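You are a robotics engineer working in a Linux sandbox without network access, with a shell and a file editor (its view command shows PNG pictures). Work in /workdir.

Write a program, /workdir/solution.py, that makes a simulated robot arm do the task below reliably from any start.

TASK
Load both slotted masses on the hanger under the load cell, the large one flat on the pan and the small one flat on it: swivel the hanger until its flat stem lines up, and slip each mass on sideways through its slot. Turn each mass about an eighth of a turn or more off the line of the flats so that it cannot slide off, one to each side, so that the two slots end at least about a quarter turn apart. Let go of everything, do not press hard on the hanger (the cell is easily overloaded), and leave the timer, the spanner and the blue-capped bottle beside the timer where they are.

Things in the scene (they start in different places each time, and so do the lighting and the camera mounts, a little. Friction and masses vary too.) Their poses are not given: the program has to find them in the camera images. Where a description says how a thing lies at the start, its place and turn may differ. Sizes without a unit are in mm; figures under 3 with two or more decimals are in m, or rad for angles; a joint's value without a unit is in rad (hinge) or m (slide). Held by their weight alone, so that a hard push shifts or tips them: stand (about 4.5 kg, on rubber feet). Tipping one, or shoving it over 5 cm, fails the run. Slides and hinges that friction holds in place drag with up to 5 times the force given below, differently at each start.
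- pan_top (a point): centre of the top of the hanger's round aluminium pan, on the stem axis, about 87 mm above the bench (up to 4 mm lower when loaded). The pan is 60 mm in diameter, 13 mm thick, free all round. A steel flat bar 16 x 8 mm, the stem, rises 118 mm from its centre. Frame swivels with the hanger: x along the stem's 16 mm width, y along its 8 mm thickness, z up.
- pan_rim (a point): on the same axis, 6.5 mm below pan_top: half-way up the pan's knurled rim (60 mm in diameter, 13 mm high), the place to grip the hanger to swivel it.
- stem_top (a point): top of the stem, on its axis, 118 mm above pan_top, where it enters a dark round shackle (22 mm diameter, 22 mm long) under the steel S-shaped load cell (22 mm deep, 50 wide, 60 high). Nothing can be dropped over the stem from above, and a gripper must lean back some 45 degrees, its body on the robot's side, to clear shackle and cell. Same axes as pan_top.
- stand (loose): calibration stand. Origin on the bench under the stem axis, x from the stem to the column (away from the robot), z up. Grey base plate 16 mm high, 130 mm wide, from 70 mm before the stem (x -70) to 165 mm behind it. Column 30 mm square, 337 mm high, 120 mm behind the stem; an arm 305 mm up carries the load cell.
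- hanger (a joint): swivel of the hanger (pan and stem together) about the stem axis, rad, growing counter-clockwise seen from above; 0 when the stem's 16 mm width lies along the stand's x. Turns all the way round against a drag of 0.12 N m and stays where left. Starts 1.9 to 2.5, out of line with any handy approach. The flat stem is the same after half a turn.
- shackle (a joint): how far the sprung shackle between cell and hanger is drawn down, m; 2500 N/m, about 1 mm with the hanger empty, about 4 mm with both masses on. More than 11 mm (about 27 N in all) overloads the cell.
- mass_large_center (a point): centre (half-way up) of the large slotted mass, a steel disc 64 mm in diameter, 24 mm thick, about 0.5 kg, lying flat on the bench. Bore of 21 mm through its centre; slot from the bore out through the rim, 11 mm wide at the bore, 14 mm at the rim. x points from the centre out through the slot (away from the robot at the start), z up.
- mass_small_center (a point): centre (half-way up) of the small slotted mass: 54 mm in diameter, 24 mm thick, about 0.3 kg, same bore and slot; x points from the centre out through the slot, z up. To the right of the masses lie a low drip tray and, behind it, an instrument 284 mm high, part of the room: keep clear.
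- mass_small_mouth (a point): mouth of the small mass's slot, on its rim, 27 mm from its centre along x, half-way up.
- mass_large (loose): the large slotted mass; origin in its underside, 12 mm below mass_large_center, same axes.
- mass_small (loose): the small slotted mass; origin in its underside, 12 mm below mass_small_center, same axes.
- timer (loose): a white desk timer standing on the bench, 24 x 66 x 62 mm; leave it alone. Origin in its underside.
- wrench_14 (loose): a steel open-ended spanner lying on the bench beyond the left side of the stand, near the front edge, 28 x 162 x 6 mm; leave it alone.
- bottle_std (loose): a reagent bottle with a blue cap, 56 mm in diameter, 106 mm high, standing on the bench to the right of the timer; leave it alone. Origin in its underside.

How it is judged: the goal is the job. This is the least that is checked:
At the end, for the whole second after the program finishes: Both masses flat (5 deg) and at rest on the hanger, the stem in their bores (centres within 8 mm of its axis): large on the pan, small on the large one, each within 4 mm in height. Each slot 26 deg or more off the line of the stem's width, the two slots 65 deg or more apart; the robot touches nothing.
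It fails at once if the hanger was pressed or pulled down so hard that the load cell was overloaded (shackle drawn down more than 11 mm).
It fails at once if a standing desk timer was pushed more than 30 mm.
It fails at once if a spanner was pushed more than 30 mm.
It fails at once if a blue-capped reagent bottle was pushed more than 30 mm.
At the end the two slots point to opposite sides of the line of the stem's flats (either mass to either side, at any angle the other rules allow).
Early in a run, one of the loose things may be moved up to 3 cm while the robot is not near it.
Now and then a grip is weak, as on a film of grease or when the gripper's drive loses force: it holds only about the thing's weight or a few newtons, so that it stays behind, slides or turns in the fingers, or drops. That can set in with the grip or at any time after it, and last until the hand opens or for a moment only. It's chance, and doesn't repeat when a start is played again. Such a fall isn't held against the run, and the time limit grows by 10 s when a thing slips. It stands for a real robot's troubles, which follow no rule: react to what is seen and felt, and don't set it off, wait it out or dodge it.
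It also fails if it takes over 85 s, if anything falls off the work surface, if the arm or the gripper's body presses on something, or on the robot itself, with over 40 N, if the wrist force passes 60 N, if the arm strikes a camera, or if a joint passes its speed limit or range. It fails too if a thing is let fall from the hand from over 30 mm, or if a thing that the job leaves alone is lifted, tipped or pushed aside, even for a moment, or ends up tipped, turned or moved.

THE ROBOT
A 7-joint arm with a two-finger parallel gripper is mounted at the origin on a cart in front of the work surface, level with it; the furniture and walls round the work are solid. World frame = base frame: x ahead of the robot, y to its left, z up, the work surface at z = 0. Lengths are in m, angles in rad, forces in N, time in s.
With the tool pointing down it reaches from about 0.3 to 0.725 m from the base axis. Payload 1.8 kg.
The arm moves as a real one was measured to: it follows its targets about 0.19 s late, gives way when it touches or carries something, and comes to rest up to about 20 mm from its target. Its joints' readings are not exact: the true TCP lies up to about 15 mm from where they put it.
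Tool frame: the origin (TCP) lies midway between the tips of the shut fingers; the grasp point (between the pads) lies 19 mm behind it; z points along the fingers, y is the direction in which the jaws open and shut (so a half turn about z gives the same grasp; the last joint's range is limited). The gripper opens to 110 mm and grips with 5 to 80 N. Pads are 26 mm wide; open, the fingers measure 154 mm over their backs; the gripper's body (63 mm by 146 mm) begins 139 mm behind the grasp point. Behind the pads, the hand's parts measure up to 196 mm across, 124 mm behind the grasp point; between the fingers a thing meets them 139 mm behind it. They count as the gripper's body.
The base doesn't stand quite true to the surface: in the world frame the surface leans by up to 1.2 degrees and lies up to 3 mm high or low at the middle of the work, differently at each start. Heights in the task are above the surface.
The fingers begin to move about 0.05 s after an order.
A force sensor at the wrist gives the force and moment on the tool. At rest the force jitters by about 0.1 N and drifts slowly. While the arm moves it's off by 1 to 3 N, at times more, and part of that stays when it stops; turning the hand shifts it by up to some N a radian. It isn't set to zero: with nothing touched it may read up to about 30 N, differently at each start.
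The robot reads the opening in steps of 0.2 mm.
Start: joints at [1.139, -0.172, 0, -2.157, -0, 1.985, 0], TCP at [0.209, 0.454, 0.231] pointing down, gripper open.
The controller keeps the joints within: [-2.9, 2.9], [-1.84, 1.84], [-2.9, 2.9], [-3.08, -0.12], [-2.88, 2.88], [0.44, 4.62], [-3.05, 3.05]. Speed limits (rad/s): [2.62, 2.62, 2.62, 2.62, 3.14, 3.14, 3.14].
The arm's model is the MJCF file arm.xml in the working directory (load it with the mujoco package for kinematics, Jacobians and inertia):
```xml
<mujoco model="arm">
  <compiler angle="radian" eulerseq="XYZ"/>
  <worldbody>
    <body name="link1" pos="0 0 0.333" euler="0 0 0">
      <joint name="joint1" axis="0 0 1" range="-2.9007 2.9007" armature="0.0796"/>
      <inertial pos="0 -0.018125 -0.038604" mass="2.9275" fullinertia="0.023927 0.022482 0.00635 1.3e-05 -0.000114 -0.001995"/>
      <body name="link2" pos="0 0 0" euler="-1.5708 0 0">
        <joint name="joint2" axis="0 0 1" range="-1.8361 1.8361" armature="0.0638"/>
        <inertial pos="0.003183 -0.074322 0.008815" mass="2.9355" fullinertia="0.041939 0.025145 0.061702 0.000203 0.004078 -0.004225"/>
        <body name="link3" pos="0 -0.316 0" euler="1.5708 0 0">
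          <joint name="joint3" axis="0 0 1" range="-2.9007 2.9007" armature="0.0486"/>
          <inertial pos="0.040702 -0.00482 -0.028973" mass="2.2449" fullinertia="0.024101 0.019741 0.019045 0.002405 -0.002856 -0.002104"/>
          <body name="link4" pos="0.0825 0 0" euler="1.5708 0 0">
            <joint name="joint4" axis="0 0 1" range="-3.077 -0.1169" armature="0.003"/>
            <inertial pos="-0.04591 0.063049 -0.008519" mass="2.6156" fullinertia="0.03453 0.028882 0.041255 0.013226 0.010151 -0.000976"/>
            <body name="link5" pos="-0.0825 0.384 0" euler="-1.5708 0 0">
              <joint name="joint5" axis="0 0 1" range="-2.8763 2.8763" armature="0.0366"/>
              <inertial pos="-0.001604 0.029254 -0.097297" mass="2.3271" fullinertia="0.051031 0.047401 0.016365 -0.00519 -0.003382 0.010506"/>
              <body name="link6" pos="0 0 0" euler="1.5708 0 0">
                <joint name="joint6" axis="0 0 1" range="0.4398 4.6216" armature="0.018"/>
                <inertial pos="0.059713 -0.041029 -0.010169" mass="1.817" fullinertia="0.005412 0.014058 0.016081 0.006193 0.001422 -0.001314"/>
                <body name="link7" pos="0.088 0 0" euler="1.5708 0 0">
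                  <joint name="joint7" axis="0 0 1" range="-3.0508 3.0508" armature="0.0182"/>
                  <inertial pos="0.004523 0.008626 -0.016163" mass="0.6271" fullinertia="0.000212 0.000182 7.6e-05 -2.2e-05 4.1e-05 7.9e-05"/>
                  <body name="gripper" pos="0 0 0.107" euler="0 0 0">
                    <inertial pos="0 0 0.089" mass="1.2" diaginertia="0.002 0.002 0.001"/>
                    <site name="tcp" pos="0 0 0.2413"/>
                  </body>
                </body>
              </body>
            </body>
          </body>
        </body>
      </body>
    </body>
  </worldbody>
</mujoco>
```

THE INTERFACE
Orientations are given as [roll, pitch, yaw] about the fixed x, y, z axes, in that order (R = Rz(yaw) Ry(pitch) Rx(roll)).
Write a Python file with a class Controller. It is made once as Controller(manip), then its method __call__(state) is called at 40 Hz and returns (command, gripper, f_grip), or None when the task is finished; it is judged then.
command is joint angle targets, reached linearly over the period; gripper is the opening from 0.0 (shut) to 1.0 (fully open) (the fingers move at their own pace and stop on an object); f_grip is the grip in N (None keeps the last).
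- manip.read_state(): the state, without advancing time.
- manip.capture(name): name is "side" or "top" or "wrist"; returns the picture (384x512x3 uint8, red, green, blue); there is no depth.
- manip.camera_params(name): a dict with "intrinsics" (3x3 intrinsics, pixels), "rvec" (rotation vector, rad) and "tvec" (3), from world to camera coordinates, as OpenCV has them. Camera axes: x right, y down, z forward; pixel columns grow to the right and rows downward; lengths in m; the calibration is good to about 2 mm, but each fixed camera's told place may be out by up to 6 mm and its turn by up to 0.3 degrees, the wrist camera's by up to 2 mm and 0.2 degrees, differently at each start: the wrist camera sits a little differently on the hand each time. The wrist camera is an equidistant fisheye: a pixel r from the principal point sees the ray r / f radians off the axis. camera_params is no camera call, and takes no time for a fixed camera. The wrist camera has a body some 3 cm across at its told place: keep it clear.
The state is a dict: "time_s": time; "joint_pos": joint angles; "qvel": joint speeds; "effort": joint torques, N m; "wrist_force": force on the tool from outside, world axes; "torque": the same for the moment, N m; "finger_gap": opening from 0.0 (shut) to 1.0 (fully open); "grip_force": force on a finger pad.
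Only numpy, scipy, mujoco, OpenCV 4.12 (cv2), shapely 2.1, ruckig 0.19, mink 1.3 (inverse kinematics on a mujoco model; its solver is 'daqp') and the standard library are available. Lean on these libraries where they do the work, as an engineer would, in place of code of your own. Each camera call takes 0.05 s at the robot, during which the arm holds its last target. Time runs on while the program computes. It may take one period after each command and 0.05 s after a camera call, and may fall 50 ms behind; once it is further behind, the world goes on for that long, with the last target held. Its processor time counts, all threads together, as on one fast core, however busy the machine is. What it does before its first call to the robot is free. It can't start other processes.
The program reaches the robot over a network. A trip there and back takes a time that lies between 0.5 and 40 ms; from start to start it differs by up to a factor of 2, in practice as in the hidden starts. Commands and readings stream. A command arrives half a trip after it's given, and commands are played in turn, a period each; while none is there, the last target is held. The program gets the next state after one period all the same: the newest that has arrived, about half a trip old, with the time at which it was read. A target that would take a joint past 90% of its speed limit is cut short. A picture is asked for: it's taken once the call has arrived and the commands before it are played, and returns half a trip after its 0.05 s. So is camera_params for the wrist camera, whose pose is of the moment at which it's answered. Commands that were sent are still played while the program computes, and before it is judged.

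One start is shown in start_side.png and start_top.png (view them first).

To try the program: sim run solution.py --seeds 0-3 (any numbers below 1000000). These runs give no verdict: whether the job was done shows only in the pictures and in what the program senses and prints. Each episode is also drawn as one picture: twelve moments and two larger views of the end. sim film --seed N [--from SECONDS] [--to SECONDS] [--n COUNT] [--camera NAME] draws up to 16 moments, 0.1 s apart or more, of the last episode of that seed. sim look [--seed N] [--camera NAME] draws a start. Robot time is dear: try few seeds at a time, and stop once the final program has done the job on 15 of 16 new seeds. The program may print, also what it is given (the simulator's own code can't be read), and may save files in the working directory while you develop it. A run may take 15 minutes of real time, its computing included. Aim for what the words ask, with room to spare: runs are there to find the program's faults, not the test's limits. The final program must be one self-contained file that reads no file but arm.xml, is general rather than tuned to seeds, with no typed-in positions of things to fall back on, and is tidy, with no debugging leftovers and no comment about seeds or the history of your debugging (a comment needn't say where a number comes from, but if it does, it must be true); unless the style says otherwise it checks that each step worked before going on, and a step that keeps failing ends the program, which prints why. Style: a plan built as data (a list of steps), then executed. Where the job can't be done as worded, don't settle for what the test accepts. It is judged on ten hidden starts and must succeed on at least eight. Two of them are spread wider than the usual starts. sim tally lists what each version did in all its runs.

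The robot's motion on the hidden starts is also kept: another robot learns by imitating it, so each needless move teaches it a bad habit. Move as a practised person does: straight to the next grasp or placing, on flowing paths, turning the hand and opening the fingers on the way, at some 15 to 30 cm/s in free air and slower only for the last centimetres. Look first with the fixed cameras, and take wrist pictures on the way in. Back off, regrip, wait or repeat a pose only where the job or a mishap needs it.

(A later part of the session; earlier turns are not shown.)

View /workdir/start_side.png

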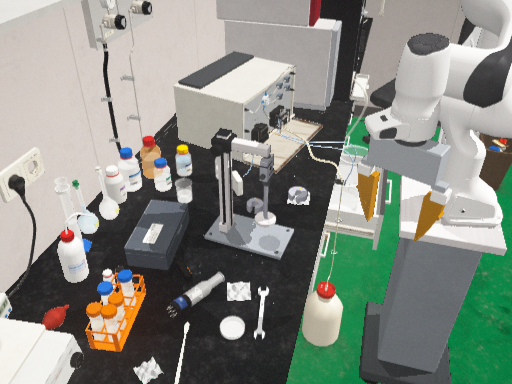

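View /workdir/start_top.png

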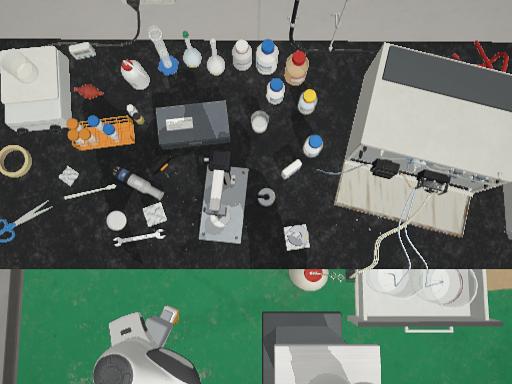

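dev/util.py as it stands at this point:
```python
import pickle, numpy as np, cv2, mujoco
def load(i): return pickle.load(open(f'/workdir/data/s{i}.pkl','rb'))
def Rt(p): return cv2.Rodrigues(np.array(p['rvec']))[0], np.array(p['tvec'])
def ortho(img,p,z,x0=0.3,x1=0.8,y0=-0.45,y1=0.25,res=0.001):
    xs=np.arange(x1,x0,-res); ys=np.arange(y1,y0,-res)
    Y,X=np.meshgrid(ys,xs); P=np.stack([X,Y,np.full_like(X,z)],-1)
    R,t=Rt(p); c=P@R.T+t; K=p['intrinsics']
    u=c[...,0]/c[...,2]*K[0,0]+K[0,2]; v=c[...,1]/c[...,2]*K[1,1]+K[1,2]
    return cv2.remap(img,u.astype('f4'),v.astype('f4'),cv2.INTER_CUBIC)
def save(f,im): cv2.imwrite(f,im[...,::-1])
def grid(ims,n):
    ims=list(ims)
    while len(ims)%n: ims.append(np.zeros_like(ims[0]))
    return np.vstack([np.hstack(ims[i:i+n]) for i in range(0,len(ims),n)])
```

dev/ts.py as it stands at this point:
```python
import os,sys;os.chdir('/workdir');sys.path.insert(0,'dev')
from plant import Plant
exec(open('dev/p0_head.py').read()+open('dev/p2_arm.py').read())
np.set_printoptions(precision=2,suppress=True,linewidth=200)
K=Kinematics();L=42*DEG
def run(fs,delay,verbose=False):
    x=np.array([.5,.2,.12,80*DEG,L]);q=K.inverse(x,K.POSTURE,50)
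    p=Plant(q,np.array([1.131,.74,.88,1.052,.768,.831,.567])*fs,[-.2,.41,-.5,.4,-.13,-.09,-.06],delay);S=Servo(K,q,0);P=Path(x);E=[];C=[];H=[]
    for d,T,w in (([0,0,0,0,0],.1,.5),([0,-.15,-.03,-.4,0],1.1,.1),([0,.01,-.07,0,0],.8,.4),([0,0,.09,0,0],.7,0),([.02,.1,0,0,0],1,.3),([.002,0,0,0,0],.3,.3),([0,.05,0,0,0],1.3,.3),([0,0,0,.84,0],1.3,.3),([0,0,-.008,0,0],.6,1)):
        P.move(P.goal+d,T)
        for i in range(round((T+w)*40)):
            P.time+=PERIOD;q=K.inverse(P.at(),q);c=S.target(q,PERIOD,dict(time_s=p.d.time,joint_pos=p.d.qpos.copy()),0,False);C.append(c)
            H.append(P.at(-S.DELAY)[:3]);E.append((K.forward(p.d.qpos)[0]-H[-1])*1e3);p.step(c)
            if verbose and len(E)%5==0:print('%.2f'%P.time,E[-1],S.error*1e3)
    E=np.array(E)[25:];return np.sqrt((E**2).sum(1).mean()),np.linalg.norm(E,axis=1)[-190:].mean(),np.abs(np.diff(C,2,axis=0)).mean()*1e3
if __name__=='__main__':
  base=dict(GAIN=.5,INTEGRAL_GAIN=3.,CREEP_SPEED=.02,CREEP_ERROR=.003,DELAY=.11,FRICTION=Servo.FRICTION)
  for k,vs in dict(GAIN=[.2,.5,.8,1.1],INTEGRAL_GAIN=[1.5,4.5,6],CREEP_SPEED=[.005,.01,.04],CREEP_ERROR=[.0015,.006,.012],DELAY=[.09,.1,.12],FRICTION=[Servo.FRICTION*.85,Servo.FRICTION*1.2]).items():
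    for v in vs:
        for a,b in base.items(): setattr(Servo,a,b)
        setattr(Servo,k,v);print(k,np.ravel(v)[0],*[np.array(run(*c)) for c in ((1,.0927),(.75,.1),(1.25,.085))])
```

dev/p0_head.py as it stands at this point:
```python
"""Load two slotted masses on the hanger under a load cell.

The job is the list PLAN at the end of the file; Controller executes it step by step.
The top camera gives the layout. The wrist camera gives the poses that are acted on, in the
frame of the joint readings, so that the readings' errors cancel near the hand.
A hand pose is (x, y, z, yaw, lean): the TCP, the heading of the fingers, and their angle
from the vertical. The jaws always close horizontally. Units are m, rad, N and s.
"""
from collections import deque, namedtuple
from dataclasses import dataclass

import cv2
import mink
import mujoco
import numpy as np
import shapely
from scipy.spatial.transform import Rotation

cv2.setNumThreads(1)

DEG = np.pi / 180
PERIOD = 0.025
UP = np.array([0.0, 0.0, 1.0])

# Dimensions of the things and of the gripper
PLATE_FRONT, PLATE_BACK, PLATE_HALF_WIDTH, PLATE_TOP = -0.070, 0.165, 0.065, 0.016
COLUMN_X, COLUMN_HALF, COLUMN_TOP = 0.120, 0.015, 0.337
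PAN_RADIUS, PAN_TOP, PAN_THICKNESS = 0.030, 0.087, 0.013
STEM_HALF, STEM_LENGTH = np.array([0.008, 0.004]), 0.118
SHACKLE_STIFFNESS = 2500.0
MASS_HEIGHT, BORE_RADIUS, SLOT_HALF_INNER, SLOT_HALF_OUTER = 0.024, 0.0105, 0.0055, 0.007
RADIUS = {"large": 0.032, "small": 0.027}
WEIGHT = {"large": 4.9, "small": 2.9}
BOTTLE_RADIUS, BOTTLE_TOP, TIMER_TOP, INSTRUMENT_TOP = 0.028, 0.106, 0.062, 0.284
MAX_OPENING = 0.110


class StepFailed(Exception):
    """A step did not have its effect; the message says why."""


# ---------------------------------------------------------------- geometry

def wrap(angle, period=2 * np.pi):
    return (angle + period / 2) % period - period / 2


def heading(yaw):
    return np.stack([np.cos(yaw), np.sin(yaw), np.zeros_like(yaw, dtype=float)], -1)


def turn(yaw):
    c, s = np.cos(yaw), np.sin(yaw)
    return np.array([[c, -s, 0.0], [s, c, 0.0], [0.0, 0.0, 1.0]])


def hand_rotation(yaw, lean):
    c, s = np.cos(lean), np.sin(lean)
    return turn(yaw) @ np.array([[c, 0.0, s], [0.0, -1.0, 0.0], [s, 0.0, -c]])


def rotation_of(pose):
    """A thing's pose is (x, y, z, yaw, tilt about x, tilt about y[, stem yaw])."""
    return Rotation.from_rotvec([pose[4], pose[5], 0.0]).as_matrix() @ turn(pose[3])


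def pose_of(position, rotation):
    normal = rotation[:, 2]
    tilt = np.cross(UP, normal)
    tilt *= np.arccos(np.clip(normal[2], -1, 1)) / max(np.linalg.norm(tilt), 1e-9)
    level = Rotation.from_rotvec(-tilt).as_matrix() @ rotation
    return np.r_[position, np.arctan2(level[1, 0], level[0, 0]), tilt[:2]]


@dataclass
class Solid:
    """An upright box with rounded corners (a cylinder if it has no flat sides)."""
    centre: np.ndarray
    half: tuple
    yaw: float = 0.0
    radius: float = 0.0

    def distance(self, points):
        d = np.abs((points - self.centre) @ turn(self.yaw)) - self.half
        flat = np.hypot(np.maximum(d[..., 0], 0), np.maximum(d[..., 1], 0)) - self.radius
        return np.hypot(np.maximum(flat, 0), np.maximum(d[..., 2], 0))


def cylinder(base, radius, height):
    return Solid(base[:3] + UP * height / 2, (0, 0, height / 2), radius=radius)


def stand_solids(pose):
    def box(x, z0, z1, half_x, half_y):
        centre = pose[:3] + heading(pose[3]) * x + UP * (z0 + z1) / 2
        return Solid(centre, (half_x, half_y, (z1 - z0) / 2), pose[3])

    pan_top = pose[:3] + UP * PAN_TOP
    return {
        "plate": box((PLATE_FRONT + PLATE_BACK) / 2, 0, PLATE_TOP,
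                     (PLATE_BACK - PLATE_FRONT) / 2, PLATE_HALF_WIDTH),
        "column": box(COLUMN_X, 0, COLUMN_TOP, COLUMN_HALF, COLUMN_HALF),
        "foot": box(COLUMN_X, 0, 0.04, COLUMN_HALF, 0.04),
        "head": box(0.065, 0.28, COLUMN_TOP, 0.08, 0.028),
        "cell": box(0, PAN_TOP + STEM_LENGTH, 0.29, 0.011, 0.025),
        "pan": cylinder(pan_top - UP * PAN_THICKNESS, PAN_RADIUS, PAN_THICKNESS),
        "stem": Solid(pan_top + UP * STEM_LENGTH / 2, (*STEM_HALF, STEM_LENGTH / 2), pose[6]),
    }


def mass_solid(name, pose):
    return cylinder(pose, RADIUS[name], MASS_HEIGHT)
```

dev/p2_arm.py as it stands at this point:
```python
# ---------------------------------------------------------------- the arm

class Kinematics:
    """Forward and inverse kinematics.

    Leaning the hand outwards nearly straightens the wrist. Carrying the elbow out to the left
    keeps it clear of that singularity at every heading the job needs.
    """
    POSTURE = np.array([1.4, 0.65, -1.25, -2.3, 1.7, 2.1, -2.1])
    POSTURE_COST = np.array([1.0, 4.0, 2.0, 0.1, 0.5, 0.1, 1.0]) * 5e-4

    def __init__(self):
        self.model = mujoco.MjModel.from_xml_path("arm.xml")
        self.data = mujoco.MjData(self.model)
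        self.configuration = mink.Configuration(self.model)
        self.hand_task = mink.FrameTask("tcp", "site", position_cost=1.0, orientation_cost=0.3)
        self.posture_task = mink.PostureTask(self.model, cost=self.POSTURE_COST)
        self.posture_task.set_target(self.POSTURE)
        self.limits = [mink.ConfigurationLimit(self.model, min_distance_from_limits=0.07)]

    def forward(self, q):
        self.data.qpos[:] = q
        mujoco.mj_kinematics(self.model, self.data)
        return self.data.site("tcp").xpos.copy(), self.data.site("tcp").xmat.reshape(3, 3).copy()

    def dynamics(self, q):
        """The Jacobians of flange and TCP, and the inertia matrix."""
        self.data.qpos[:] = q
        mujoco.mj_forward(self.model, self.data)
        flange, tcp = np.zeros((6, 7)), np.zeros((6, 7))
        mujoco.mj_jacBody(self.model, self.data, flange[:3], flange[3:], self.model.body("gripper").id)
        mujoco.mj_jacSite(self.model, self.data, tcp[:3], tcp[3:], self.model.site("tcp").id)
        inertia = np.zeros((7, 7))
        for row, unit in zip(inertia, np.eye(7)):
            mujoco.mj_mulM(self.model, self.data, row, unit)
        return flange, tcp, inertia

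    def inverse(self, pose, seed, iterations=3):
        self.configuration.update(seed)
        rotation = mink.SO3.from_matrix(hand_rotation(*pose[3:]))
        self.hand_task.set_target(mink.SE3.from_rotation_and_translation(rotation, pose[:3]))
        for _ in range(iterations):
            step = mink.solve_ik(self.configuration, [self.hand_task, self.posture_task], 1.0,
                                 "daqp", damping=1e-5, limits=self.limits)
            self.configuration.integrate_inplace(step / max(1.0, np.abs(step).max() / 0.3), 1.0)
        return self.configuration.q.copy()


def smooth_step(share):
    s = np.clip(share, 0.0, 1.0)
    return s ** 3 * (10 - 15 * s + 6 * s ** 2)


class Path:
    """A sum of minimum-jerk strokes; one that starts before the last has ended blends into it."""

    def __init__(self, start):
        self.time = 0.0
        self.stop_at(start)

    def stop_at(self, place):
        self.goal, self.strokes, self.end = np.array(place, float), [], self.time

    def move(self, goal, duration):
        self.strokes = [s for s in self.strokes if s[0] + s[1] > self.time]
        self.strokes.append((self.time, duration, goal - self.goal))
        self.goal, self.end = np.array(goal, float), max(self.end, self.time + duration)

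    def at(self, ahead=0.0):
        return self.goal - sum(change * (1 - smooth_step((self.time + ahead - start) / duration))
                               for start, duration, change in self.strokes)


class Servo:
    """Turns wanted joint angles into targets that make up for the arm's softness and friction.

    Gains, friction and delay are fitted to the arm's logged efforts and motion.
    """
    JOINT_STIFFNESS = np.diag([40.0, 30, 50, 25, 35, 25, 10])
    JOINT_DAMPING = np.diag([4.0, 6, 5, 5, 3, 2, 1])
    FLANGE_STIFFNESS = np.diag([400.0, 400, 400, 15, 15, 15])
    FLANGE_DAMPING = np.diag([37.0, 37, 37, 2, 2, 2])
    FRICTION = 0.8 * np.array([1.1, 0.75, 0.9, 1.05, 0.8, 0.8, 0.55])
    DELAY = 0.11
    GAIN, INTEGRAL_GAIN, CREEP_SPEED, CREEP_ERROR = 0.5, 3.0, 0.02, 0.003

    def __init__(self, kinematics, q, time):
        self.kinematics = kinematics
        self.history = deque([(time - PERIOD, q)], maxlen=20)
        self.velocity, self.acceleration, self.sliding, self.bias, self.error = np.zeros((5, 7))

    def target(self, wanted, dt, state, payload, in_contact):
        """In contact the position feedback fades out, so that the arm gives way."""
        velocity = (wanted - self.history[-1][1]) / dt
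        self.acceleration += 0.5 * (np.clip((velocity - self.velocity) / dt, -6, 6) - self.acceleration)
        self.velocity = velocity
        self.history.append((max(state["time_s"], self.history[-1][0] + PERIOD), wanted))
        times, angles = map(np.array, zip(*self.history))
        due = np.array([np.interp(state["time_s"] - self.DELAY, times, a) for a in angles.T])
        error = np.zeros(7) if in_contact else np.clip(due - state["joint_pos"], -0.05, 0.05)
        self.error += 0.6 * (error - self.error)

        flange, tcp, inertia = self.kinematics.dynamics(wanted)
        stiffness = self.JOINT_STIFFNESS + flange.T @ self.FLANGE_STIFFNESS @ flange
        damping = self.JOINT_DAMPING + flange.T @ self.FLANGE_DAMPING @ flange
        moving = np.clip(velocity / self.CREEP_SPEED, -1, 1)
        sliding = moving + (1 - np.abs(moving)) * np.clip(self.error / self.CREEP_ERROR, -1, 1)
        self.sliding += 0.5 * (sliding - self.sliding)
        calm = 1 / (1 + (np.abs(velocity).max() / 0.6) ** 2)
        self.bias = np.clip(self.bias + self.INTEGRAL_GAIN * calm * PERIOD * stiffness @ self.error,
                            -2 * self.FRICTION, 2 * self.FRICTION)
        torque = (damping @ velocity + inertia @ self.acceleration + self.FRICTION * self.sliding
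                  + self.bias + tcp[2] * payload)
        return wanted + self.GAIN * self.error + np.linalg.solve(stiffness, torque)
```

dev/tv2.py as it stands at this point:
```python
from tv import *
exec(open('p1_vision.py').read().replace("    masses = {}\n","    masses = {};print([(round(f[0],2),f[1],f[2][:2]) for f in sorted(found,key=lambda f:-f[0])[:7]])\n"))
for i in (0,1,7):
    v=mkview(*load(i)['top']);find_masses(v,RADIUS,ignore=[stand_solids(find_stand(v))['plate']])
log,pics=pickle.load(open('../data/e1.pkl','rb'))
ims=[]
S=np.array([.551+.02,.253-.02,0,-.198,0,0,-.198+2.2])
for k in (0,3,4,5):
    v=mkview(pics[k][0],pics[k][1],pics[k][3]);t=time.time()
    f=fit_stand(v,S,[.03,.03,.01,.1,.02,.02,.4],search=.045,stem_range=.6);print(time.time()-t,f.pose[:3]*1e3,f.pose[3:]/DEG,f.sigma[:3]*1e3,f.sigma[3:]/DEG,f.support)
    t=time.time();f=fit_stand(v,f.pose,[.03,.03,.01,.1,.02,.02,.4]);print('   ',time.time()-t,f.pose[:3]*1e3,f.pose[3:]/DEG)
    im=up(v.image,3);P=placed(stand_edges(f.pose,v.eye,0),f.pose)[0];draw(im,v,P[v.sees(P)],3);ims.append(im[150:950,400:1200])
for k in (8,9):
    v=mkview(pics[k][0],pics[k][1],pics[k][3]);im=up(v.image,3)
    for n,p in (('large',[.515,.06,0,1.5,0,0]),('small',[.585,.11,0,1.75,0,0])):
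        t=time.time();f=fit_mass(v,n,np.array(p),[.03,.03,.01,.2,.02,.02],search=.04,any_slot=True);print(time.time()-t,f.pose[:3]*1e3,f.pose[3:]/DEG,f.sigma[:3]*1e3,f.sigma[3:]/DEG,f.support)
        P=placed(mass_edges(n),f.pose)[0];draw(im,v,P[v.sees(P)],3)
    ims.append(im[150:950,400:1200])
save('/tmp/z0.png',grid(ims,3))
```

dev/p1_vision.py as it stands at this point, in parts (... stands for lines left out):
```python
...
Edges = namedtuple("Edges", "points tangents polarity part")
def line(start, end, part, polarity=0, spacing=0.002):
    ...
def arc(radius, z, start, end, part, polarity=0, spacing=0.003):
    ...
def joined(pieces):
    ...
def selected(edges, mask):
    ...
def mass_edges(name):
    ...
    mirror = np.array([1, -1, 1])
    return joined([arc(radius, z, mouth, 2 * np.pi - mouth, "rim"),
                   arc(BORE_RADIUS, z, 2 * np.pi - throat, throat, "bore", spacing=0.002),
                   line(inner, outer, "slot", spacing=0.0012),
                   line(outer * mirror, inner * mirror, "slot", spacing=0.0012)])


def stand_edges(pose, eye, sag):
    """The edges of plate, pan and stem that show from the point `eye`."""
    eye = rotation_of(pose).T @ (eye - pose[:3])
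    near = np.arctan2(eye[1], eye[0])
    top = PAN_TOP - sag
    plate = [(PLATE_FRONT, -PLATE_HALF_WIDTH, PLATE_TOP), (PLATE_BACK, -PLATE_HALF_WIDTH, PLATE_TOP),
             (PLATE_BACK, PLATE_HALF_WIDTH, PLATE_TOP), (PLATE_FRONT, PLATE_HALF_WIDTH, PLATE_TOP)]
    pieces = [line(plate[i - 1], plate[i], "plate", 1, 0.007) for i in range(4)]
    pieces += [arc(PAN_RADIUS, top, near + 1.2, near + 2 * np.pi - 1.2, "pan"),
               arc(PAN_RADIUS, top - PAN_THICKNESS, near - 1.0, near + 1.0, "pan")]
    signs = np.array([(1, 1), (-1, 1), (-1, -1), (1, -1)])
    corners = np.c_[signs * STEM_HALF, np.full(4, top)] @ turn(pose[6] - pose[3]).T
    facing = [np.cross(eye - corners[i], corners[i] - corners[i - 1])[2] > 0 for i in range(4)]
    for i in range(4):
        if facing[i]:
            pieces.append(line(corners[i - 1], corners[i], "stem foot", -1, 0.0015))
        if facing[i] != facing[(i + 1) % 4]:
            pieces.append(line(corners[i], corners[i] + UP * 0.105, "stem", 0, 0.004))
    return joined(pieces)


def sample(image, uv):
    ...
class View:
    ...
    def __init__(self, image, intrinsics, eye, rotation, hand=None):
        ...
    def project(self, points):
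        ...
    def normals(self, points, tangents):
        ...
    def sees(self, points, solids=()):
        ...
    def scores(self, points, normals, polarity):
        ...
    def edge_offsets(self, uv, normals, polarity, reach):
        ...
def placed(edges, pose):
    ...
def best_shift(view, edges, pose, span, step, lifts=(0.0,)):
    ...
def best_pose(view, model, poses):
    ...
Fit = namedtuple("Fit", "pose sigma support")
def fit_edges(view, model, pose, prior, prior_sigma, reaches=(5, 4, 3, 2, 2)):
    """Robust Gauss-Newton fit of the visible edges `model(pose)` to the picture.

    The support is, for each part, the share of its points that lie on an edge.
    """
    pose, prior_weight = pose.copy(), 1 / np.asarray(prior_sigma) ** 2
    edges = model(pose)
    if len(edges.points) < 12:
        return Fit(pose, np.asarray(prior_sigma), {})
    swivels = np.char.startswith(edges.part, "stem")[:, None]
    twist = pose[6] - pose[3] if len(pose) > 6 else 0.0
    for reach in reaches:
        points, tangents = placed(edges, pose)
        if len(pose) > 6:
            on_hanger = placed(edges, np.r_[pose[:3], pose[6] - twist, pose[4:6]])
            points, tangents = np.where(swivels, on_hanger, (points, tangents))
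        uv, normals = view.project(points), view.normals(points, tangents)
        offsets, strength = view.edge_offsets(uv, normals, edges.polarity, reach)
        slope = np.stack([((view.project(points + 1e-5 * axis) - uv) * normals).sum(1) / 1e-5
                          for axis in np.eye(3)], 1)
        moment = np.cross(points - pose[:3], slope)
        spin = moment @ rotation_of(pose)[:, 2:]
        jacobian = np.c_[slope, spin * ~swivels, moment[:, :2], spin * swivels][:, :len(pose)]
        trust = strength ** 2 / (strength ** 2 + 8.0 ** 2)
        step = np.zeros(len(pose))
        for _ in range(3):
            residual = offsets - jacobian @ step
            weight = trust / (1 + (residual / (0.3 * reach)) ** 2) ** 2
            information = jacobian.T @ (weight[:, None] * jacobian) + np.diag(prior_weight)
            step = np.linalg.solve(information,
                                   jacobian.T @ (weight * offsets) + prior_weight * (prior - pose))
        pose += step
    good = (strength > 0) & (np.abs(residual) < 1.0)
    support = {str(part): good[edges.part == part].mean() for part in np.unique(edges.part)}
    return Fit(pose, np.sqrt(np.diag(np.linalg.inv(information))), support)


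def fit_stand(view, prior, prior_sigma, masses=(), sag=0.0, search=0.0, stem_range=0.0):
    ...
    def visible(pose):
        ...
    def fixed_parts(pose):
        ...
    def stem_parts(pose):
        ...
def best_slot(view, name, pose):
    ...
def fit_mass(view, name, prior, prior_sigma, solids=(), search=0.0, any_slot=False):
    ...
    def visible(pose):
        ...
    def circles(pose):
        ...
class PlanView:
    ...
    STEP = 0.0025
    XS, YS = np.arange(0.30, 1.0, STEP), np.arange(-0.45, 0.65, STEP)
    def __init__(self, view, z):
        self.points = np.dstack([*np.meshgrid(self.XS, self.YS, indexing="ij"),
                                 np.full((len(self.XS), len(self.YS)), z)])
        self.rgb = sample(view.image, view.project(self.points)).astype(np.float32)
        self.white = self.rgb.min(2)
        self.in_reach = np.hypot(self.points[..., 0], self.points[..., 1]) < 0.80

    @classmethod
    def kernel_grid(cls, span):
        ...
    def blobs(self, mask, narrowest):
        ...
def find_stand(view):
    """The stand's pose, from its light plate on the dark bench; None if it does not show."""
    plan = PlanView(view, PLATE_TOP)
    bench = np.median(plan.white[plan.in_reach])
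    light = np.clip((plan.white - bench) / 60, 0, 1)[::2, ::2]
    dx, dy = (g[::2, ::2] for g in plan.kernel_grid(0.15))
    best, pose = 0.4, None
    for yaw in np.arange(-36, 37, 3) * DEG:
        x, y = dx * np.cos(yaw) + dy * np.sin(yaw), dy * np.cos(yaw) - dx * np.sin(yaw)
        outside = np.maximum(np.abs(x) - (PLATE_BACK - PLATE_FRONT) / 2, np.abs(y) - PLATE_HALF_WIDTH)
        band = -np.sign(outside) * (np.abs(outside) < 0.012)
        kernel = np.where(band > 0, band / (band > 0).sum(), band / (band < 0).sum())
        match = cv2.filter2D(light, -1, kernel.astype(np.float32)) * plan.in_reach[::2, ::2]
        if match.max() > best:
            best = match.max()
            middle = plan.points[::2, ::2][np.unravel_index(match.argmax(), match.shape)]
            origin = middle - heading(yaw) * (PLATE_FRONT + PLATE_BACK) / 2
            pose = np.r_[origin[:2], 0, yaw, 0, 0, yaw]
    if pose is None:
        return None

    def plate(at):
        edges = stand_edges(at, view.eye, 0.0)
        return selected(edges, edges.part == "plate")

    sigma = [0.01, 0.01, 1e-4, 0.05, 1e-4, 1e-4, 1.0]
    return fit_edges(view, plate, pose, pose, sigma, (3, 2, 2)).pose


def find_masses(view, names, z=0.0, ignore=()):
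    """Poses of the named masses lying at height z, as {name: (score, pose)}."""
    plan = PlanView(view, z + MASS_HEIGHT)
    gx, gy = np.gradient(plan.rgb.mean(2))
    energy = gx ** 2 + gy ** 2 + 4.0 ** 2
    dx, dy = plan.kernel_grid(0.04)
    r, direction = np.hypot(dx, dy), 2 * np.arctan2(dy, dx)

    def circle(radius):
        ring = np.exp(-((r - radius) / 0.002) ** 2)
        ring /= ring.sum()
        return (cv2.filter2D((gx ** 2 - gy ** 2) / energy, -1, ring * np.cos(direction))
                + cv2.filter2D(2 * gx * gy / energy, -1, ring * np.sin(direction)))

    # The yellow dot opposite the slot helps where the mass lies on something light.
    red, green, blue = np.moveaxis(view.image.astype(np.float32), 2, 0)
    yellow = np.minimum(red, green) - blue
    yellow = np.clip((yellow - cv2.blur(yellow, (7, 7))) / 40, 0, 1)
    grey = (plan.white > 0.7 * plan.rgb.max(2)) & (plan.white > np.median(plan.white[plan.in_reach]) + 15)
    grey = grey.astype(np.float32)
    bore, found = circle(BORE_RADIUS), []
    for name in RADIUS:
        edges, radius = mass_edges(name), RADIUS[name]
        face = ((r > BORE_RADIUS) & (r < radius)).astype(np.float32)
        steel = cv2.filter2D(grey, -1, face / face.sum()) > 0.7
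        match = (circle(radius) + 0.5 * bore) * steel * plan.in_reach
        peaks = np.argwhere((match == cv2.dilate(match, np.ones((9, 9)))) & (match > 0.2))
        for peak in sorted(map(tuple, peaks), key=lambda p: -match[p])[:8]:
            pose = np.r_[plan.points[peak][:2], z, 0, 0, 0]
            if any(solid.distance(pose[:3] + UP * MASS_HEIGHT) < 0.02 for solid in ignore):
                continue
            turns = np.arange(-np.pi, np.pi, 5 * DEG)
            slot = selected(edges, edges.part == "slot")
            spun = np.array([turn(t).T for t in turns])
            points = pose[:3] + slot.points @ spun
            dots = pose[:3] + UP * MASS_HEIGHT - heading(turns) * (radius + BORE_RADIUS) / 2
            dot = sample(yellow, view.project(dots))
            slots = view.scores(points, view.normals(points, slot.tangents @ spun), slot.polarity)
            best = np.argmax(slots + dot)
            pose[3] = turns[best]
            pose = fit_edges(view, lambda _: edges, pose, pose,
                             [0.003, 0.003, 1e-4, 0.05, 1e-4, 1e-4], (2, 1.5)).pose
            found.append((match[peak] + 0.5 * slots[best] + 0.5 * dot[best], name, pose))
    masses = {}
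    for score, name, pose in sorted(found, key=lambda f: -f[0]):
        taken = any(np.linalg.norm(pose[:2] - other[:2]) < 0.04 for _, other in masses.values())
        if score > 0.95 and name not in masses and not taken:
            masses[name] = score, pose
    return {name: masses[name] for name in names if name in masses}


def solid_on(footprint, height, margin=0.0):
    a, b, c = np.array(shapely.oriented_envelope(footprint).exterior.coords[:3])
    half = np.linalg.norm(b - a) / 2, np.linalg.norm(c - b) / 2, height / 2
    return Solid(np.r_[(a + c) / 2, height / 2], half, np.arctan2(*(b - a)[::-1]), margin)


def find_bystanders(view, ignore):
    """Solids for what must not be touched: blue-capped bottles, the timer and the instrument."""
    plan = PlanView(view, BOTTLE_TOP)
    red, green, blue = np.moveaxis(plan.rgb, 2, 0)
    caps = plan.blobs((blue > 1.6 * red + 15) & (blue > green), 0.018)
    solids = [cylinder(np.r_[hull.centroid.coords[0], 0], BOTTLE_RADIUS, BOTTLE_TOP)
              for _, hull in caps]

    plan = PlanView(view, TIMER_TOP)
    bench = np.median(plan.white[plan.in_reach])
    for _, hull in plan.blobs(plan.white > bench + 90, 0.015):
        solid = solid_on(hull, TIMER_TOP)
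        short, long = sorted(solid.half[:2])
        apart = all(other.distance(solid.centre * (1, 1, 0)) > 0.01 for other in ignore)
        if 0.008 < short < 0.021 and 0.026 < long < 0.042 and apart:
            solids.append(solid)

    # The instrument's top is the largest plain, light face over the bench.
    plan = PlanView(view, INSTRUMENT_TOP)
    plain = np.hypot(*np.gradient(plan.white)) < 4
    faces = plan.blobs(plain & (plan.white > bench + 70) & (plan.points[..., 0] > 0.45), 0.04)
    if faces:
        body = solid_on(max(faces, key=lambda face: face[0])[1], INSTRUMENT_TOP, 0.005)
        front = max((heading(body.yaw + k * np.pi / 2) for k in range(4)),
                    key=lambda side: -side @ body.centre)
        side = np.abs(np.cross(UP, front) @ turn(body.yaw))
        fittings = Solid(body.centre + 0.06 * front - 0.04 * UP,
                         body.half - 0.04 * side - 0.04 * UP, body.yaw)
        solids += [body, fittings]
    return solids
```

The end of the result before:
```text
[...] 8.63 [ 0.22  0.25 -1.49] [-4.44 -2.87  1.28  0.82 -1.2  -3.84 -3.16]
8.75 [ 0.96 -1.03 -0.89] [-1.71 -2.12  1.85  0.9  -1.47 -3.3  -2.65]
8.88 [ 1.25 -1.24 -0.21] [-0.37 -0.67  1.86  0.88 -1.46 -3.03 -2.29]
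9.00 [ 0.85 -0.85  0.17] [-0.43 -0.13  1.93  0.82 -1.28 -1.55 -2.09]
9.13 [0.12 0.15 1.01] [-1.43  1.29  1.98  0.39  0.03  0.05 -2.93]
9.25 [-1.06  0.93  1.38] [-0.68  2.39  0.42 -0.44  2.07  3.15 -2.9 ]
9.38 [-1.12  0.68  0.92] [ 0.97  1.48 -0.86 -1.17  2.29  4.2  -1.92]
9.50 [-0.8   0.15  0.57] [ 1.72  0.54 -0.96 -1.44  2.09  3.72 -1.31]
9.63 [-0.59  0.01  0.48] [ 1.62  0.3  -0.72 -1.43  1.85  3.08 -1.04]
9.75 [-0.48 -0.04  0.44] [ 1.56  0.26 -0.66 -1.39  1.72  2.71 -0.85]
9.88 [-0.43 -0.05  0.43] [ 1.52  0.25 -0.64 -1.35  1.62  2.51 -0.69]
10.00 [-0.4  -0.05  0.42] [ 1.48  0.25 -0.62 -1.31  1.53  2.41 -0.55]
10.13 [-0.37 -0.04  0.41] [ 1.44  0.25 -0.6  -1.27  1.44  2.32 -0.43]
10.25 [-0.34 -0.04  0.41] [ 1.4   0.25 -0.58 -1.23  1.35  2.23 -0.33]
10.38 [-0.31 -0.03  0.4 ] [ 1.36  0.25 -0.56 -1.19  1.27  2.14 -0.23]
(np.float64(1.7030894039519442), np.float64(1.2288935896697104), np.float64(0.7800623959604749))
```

```bash
cd /workdir/dev; python - <<'E'
s=open('p0_head.py').read()
s=s.replace("""A hand pose is (x, y, z, yaw, lean): the TCP, the heading of the fingers, and their angle
from the vertical. The jaws always close horizontally. Units are m, rad, N and s.""","""The hand keeps one lean with its jaws level, so a hand pose is (x, y, z, yaw): the centre of
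a mass held in it, and the heading of the fingers. Units are m, rad, N and s.""")
s=s.replace("""def hand_rotation(yaw, lean):
    c, s = np.cos(lean), np.sin(lean)""","""def hand_rotation(yaw):
    c, s = np.cos(LEAN), np.sin(LEAN)""")
s=s.replace("""MAX_OPENING = 0.110
""","""MAX_OPENING = 0.110

# How the job is done
LEAN = 42 * DEG                             # of the fingers from the vertical
TCP_AHEAD = np.array([0.010, 0.0, 0.0025])  # of a held mass's centre: forward, left, up
FINGER_ROOM = 0.009                         # beside a thing, on either side
GRIP_FORCE = 60.0
MAX_SKEW = 36 * DEG                         # slot off the hand's heading; the stem must pass a finger
TWIST = 50 * DEG                            # slot off the line of the flats, at the end
FLOAT = 0.007                               # of a mass above its seat while it is slipped on
SPEED, TURN_RATE = 0.18, 0.75               # means over a stroke in free air
MAX_ATTEMPTS, TIME_LIMIT = 4, 85.0
""")
open('p0_head.py','w').write(s)
s=open('p2_arm.py').read()
s=s.replace("""        rotation = mink.SO3.from_matrix(hand_rotation(*pose[3:]))
        self.hand_task.set_target(mink.SE3.from_rotation_and_translation(rotation, pose[:3]))""","""        rotation = mink.SO3.from_matrix(hand_rotation(pose[3]))
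        tcp = pose[:3] + turn(pose[3]) @ TCP_AHEAD
        self.hand_task.set_target(mink.SE3.from_rotation_and_translation(rotation, tcp))""")
s=s.replace("0.8 * np.array([1.1","0.85 * np.array([1.1").replace("DELAY = 0.11","DELAY = 0.12").replace("0.5, 3.0, 0.02, 0.003","0.25, 1.5, 0.012, 0.003").replace("self.acceleration += 0.5 *","self.acceleration += 0.7 *")
s+='''Hand = namedtuple("Hand", "tcp rotation opening")


class Robot:
    """Streams the hand's path to the arm, and takes pictures."""
    # Bows the first, joint-space move so that the hand flies about straight instead of dipping.
    FIRST_MOVE_BOW = np.array([0.33, -0.12, -0.45, 0.11, -0.08, 0.01, -0.13])

    def __init__(self, manip):
        self.manip, self.kinematics = manip, Kinematics()
        self.state = manip.read_state()
        self.q, self.last_time = self.state["joint_pos"], self.state["time_s"]
        self.servo = Servo(self.kinematics, self.q, self.last_time)
        self.path, self.first_move = None, None
        self.opening, self.payload, self.in_contact, self.lead = MAX_OPENING, 0.0, False, 0.0
        self.raw_force, self.force_zero = self.state["wrist_force"], self.state["wrist_force"]
        self.intrinsics, eye, rotation = self.camera("wrist")
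        tcp, hand = self.kinematics.forward(self.q)
        self.mount = hand.T @ (eye - tcp), hand.T @ rotation

    def camera(self, name):
        params = self.manip.camera_params(name)
        rotation = cv2.Rodrigues(np.asarray(params["rvec"], float))[0].T
        return np.asarray(params["intrinsics"]), -rotation @ params["tvec"], rotation

    def sense(self, state):
        self.state = state
        self.raw_force = self.raw_force + 0.5 * (state["wrist_force"] - self.raw_force)

    @property
    def force(self):
        return self.raw_force - self.force_zero

    @property
    def gap(self):
        return self.state["finger_gap"] * MAX_OPENING

    @property
    def remaining(self):
        """Time until the arm, which lags its path, has arrived."""
        return self.path.end + Servo.DELAY - self.path.time

    def tare(self):
        self.force_zero = self.raw_force

    def hand(self):
        return Hand(*self.kinematics.forward(self.state["joint_pos"]), self.gap)

    def pose(self):
        tcp, rotation, _ = self.hand()
        yaw = np.arctan2(rotation[0, 1], -rotation[1, 1])
        return np.r_[tcp - turn(yaw) @ TCP_AHEAD, yaw]

    def set_out(self, pose):
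        """Leaves the start in joint space, which takes the elbow across to the left."""
        start, self.q = self.q, self.kinematics.inverse(pose, Kinematics.POSTURE, 40)
        self.path = Path(pose)
        self.path.move(pose, max(2.0, np.abs(start - self.q).max() / 1.1))
        self.first_move = start - self.q, self.path.end

    def move(self, pose, duration=None):
        change = pose - self.path.goal
        if duration is None:
            duration = 0.3 + max(np.linalg.norm(change[:3]) / (1.25 * SPEED), abs(change[3]) / TURN_RATE)
        self.path.move(pose, duration)
        return duration

    def halt(self):
        """Comes to rest a little further on, without a jolt."""
        here, onward = self.path.at(), self.path.at(0.04)
        self.path.stop_at(here)
        self.path.move(onward, 0.08)

    def give_way(self):
        """Shifts the path with any force that is clearly more than the sensor's error."""
        size = np.linalg.norm(self.force)
        self.path.goal[:3] += 0.004 * PERIOD * self.force * max(size - 3.5, 0) / (size + 1e-9)

    def command(self):
        wanted, dt = self.q, PERIOD
        if self.path is not None:
            behind = self.state["time_s"] - self.last_time
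            dt = min(behind, 0.12) if behind > 1.6 * PERIOD else PERIOD
            self.path.time += dt
            wanted = self.q = self.kinematics.inverse(self.path.at(), self.q)
            offset, duration = self.first_move
            done = smooth_step(self.path.time / duration)
            wanted = wanted + (1 - done) * (offset + 4 * done * self.FIRST_MOVE_BOW)
        self.last_time = self.state["time_s"]
        target = self.servo.target(wanted, dt, self.state, self.payload, self.in_contact)
        target, self.lead = target + self.lead * self.servo.velocity, 0.0
        low, high = self.kinematics.model.jnt_range.T
        return np.clip(target, low + 0.03, high - 0.03), self.opening / MAX_OPENING, GRIP_FORCE

    def top_view(self):
        return View(self.manip.capture("top"), *self.camera("top"))

    def wrist_view(self):
        """The target is held during a picture, so the one before it is sent a little ahead."""
        self.lead = 0.03
        yield
        image = self.manip.capture("wrist")
        state = self.manip.read_state()
        q = state["joint_pos"] - EXPOSURE_AGE * state["qvel"]
        hand = Hand(*self.kinematics.forward(q), state["finger_gap"] * MAX_OPENING)
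        self.state = state
        return View(image, self.intrinsics, hand.tcp + hand.rotation @ self.mount[0],
                    hand.rotation @ self.mount[1], hand)


'''
s=s.replace("class Kinematics:","EXPOSURE_AGE = 0.045  # of a picture, at the reading that follows it\n\n\nclass Kinematics:")
open('p2_arm.py','w').write(s)

s=open('p1_vision.py').read()
a=s.index("    plate = [(PLATE_FRONT");b=s.index("    pieces += [arc(PAN_RADIUS")
s=s[:a]+'''    plate = np.array([(PLATE_FRONT, -PLATE_HALF_WIDTH, 0), (PLATE_BACK, -PLATE_HALF_WIDTH, 0),
                      (PLATE_BACK, PLATE_HALF_WIDTH, 0), (PLATE_FRONT, PLATE_HALF_WIDTH, 0)])
    # A side of the plate that faces the eye shows two edges, too close together to tell apart.
    pieces = [line(plate[i - 1] + UP * PLATE_TOP, plate[i] + UP * PLATE_TOP, "plate", 1, 0.007)
              for i in range(4) if facing(plate[i - 1], plate[i], eye) < 0.08 * eye[2]]
'''+s[b:]
s=s.replace('''    facing = [np.cross(eye - corners[i], corners[i] - corners[i - 1])[2] > 0 for i in range(4)]
    for i in range(4):
        if facing[i]:''','''    shows = [facing(corners[i - 1], corners[i], eye) > 0 for i in range(4)]
    for i in range(4):
        if shows[i]:''').replace("if facing[i] != facing[(i + 1) % 4]","if shows[i] != shows[(i + 1) % 4]")
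s=s.replace('''def stand_edges(''','''def facing(start, end, eye):
    """How far the eye is outside an upright face whose foot runs anticlockwise from start to end."""
    along = (end - start) / np.linalg.norm(end - start)
    return (eye - start) @ (along[1], -along[0], 0)


def stand_edges(''')
s=s.replace('''        edges = stand_edges(at, view.eye, 0.0)
        return selected(edges, edges.part == "plate")''','''        edges = stand_edges(at, at[:3] + UP, 0.0)
        return selected(edges, edges.part == "plate")''')
s=s.replace("{str(part): good[edges.part == part].mean() for","{str(part): float(good[edges.part == part].mean()) for")
a=s.index("def find_bystanders")
s=s[:a]+'''def find_bottles(view):
    plan = PlanView(view, BOTTLE_TOP)
    red, green, blue = np.moveaxis(plan.rgb, 2, 0)
    return [cylinder(np.r_[hull.centroid.coords[0], 0], BOTTLE_RADIUS, BOTTLE_TOP)
            for _, hull in plan.blobs((blue > 1.6 * red + 15) & (blue > green), 0.018)]


def find_timers(view, ignore):
    """Whatever is white and of the timer's size, apart from the solids to ignore."""
    plan = PlanView(view, TIMER_TOP)
    solids = []
    for _, hull in plan.blobs(plan.white > plan.bench + 90, 0.015):
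        solid = solid_on(hull, TIMER_TOP)
        short, long = sorted(solid.half[:2])
        apart = all(other.distance(solid.centre * (1, 1, 0)) > 0.01 for other in ignore)
        if 0.008 < short < 0.021 and 0.026 < long < 0.042 and apart:
            solids.append(solid)
    return solids


def find_instrument(view):
    """Its top is the largest plain, light face over the bench; fittings stand out of its front."""
    plan = PlanView(view, INSTRUMENT_TOP)
    plain = np.hypot(*np.gradient(plan.white)) < 4
    faces = plan.blobs(plain & (plan.white > plan.bench + 70) & (plan.points[..., 0] > 0.45), 0.04)
    if not faces:
        return []
    body = solid_on(max(faces, key=lambda face: face[0])[1], INSTRUMENT_TOP, 0.005)
    front = min((heading(body.yaw + k * np.pi / 2) for k in range(4)), key=lambda side: side @ body.centre)
    across = np.abs(np.cross(UP, front) @ turn(body.yaw))
    return [body, Solid(body.centre + 0.06 * front - 0.04 * UP, body.half - 0.04 * (across + UP), body.yaw)]


def find_bare_spots(view):
    """Points of the bench, in easy reach, with room for a mass around them."""
    plan = PlanView(view, 0.0)
    dark = cv2.medianBlur((plan.rgb.max(2) < plan.bench + 50).astype(np.uint8), 5)
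    room = cv2.distanceTransform(dark, cv2.DIST_L2, 3) * plan.STEP
    x, y = plan.points[..., 0], plan.points[..., 1]
    good = (room > 0.04) & (np.abs(np.hypot(x, y) - 0.56) < 0.08) & (np.abs(y) < 0.4 * x)
    return plan.points[::8, ::8][good[::8, ::8]]


'''
s=s.replace("""self.points[..., 1]) < 0.80
""","""self.points[..., 1]) < 0.80
        self.bench = np.median(self.white[self.in_reach & (self.points[..., 0] > 0.45)])
""").replace("""    bench = np.median(plan.white[plan.in_reach])
    light = np.clip((plan.white - bench)""","""    light = np.clip((plan.white - plan.bench)""").replace("np.median(plan.white[plan.in_reach]) + 15","plan.bench + 15")
s=s.replace("self.white = self.rgb.min(2)","self.white = np.minimum.reduce(cv2.split(self.rgb))")
open('p1_vision.py','w').write(s)
E
cat > p3_plan.py <<'E'
# ---------------------------------------------------------------- choosing grips and routes

def hand_spheres(opening, held_radius=0.0):
    """Spheres covering hand, wrist and a held mass: centres for a hand pose of zero, and radii."""
    spheres = [(0.069, 0.023, -0.222, 0.025), (0, 0, -0.25, 0.05), (0, 0, -0.30, 0.05),
               (0, 0, -0.36, 0.06), (0, -0.088, -0.35, 0.07)]
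    for side in (-1, 1):
        spheres += [(x, side * (opening / 2 + 0.004 + 0.07 * back), -back, 0.007 + 0.07 * back)
                    for back in (0.005, 0.025, 0.05, 0.075, 0.10, 0.125) for x in (-0.006, 0.006)]
        spheres += [(0, side * (opening / 2 + 0.024), -0.148, 0.021), (0, side * 0.045, -0.19, 0.042)]
    spheres = np.array(spheres)
    centres, radii = spheres[:, :3] @ hand_rotation(0.0).T + TCP_AHEAD, spheres[:, 3]
    if held_radius:
        ring = heading(np.arange(8) * np.pi / 4) * (held_radius - MASS_HEIGHT / 2)
        centres, radii = np.r_[centres, ring], np.r_[radii, np.full(8, MASS_HEIGHT / 2)]
    return centres, radii


def clearance(poses, spheres, solids):
    """The least distance from the hand to the solids, for an array of hand poses."""
    centres, radii = spheres
    yaw = poses[..., 3:]
    points = (poses[..., None, :3] + heading(yaw) * centres[:, :1]
              + heading(yaw + np.pi / 2) * centres[:, 1:2] + UP * centres[:, 2:])
    least = np.full(poses.shape[:-1], 0.1)
    for solid in solids:
        least = np.minimum(least, (solid.distance(points) - radii).min(-1))
    return least


def shortfall(value, enough):
    return np.maximum(enough - value, 0)


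def jaw_opening(radius):
    return 2 * (radius + FINGER_ROOM)


def grip_costs(name, place, yaws, solids):
    """How awkward it is to grip a mass at a place with the hand at each yaw; inf if it won't do."""
    poses = np.array([[np.r_[place[:3] + UP * (MASS_HEIGHT / 2 + lift), yaw] for lift in (0, 0.03)]
                      for yaw in yaws])
    room = clearance(poses, hand_spheres(jaw_opening(RADIUS[name])), solids).min(1)
    off_radial = yaws - np.arctan2(place[1], place[0])
    wrist = place[:3] - 0.24 * heading(yaws) + 0.088 * heading(yaws + np.pi / 2)
    wrist_reach = np.hypot(wrist[:, 0], wrist[:, 1])
    cost = ((shortfall(room, 0.04) / 0.015) ** 2 + (shortfall(wrist_reach, 0.30) / 0.05) ** 2
            + (shortfall(80 * DEG, off_radial) * 0 + shortfall(80 * DEG - off_radial, 0) / (15 * DEG)) ** 2)
    possible = ((room > 0.006) & (off_radial > -10 * DEG) & (off_radial < 102 * DEG)
                & (wrist_reach > 0.215) & (wrist_reach < 0.68))
    return np.where(possible, cost, np.inf)


def yaw_range(stand):
    """The hand's headings at the hanger, between the wrist's singularity and the column."""
    return 16 * DEG, min(stand[3] + 110 * DEG, 114 * DEG)


def loading_costs(stand, stem_yaw, skews, side):
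    """How awkward it is to slip a mass on and twist it to one side, for each skew of the grip."""
    low, high = yaw_range(stand)
    ends = np.array([stem_yaw - skews, stem_yaw - skews + side * TWIST])
    margin = np.minimum(ends - low, high - ends).min(0)
    return (shortfall(margin, 14 * DEG) / (7 * DEG)) ** 2 + 0.5 * (skews / MAX_SKEW) ** 2


SKEWS = np.linspace(-MAX_SKEW, MAX_SKEW, 19)


def choose_stem_yaw(stand, costs_by_mass):
    """The stem's heading and the side for each mass that suit the grips best."""
    options = []
    for stem_yaw in np.arange(40, 111, 3) * DEG:
        for side in (-1, 1):
            sides, total = {"large": side, "small": -side}, 0.0
            for name, costs in costs_by_mass.items():
                costs = costs if np.isfinite(costs).any() else 0.0  # it will be turned first
                total += np.min(costs + loading_costs(stand, stem_yaw, SKEWS, sides[name]))
            options.append((total, stem_yaw, sides))
    return min(options, key=lambda option: option[0])[1:]


def choose_route(start, goal, stand, spheres, solids):
    """The poses of a short, clear route: the goal, after a via point if that is needed."""
    middle = (start + goal) / 2
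    vias = [middle, middle + (0, 0, 0.04, 0)]
    vias += [np.r_[stand[:2] - radius * heading(bearing)[:2], middle[2:]]
             for radius in (0.11, 0.15) for bearing in np.arange(30, 121, 15) * DEG]
    vias, shares = np.array(vias), np.linspace(0.2, 1, 5)[:, None, None]
    poses = np.concatenate([start + shares * (vias - start), goal + shares * (vias - goal)])
    length = (np.linalg.norm((vias - start)[:, :3], axis=1) + np.linalg.norm((vias - goal)[:, :3], axis=1))
    cost = length + 8 * shortfall(clearance(poses, spheres, solids).min(0), 0.022)
    best = np.argmin(cost + 0.02 * (np.arange(len(vias)) > 0))
    return [vias[best], goal] if best else [goal]


E
sed -i 's/(shortfall(80 \* DEG, off_radial) \* 0 + shortfall(80 \* DEG - off_radial, 0) \/ (15 \* DEG))/(shortfall(80 * DEG, off_radial) \/ (15 * DEG))/' p3_plan.py
cat > tp.py <<'E'
from util import *
exec(''.join(open(f).read() for f in('p0_head.py','p1_vision.py','p3_plan.py')))
import time
np.set_printoptions(precision=1,suppress=True,linewidth=200)
for i in range(24):
    im,p=load(i)['top'];R,t=Rt(p);t0=time.time();v=View(im,p['intrinsics'],-R.T@t,R.T)
    S=find_stand(v);so=stand_solids(S);B=find_bottles(v);m={k:p for k,(s,p) in find_masses(v,RADIUS,ignore=[so['plate']]+B).items()}
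    T=find_timers(v,[so['plate']]+[mass_solid(k,p) for k,p in m.items()]);I=find_instrument(v);sp=find_bare_spots(v)
    C={k:grip_costs(k,m[k],m[k][3]-SKEWS,B+T+I+list(so.values())+([mass_solid('small',m['small'])] if k=='large' else [])) for k in RADIUS}
    th,sides=choose_stem_yaw(S,C);o=[]
    for k in RADIUS:
        c=C[k]+loading_costs(S,th,SKEWS,sides[k]);j=c.argmin();f=SKEWS[j]
        room=clearance(np.r_[m[k][:3]+UP*.012,m[k][3]-f],hand_spheres(jaw_opening(RADIUS[k])),B+T+I)
        o.append('%s slot %3.0f skew %3.0f cost %4.1f room %3.0f hand %3.0f>%3.0f'%(k[0],m[k][3]/DEG,f/DEG,c[j],room*1e3,(th-f)/DEG,(th-f+sides[k]*TWIST)/DEG))
    print(i,'%.0f'%(th/DEG),*o,len(sp),len(T),'%.2f'%(time.time()-t0),sep=' | ')
E
python tp.py
```

```text
0 | 73 | l slot 100 skew  -4 cost  3.8 room  45 hand  77> 27 | s slot 100 skew  36 cost  0.6 room  51 hand  37> 87 | 29 | 3 | 0.25
1 | 58 | l slot  99 skew   8 cost  0.0 room  38 hand  50>100 | s slot  60 skew -20 cost  0.2 room  73 hand  78> 28 | 50 | 6 | 0.32
2 | 76 | l slot  84 skew  36 cost  2.3 room  22 hand  40> 90 | s slot  89 skew   0 cost  1.0 room  66 hand  76> 26 | 51 | 4 | 0.25
3 | 85 | l slot 110 skew  36 cost  0.5 room 100 hand  49> 99 | s slot  75 skew   8 cost  0.7 room  29 hand  77> 27 | 63 | 3 | 0.28
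4 | 73 | l slot  59 skew  -8 cost  0.0 room 100 hand  81> 31 | s slot  80 skew  32 cost  0.4 room  96 hand  41> 91 | 48 | 3 | 0.28
5 | 79 | l slot 105 skew  36 cost  1.4 room  70 hand  43> 93 | s slot  85 skew   4 cost  0.5 room  37 hand  75> 25 | 31 | 5 | 0.23
6 | 64 | l slot 105 skew  20 cost  0.2 room  38 hand  44> 94 | s slot  55 skew -16 cost  0.1 room  62 hand  80> 30 | 21 | 4 | 0.20
7 | 73 | l slot 101 skew  -4 cost  0.5 room  41 hand  77> 27 | s slot  69 skew  32 cost  0.4 room 100 hand  41> 91 | 57 | 3 | 0.20
8 | 67 | l slot  69 skew  16 cost  0.1 room  88 hand  51>101 | s slot  55 skew -12 cost  0.1 room  79 hand  79> 29 | 37 | 4 | 0.20
9 | 73 | l slot  70 skew  -8 cost  0.0 room 100 hand  81> 31 | s slot  65 skew  24 cost  0.2 room  50 hand  49> 99 | 61 | 3 | 0.22
10 | 73 | l slot  91 skew  36 cost  3.2 room  74 hand  37> 87 | s slot  95 skew -36 cost  inf room -70 hand 109> 59 | 32 | 5 | 0.20
11 | 79 | l slot 100 skew   8 cost  3.7 room  91 hand  71> 21 | s slot  89 skew  36 cost  4.2 room  16 hand  43> 93 | 71 | 6 | 0.21
12 | 76 | l slot 105 skew  36 cost  0.5 room  71 hand  40> 90 | s slot  65 skew  -4 cost  0.0 room  88 hand  80> 30 | 52 | 6 | 0.24
13 | 64 | l slot  90 skew  24 cost  0.2 room  71 hand  40> 90 | s slot  60 skew -16 cost  0.1 room  72 hand  80> 30 | 48 | 5 | 0.22
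14 | 82 | l slot  86 skew   0 cost  0.0 room  54 hand  82> 32 | s slot 100 skew  36 cost  5.5 room   7 hand  46> 96 | 22 | 4 | 0.20
15 | 64 | l slot  95 skew -36 cost  inf room -70 hand 100>150 | s slot  55 skew -16 cost  0.1 room  60 hand  80> 30 | 48 | 4 | 0.20
16 | 85 | l slot  75 skew  36 cost  2.1 room  27 hand  49> 99 | s slot  75 skew  12 cost  1.5 room  30 hand  73> 23 | 49 | 4 | 0.20
17 | 52 | l slot  84 skew  16 cost  0.1 room  37 hand  36> 86 | s slot 100 skew -36 cost  inf room -70 hand  88> 38 | 34 | 4 | 0.20
18 | 73 | l slot  91 skew -36 cost  inf room -70 hand 109> 59 | s slot 120 skew  36 cost  0.5 room 100 hand  37> 87 | 58 | 4 | 0.20
19 | 82 | l slot 104 skew  36 cost  1.3 room  26 hand  46> 96 | s slot  60 skew   0 cost  0.0 room  86 hand  82> 32 | 47 | 6 | 0.20
20 | 64 | l slot  75 skew  28 cost  0.3 room  74 hand  36> 86 | s slot  55 skew -16 cost  0.1 room  55 hand  80> 30 | 37 | 5 | 0.20
21 | 61 | l slot  90 skew  24 cost  0.2 room  96 hand  37> 87 | s slot 115 skew -36 cost  inf room -70 hand  97> 47 | 29 | 5 | 0.19
22 | 64 | l slot  75 skew -16 cost  0.1 room  84 hand  80> 30 | s slot  90 skew  16 cost  0.1 room 100 hand  48> 98 | 50 | 3 | 0.20
23 | 61 | l slot 105 skew -36 cost  inf room -70 hand  97>147 | s slot  50 skew -20 cost  0.2 room  63 hand  81> 31 | 62 | 4 | 0.20
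```

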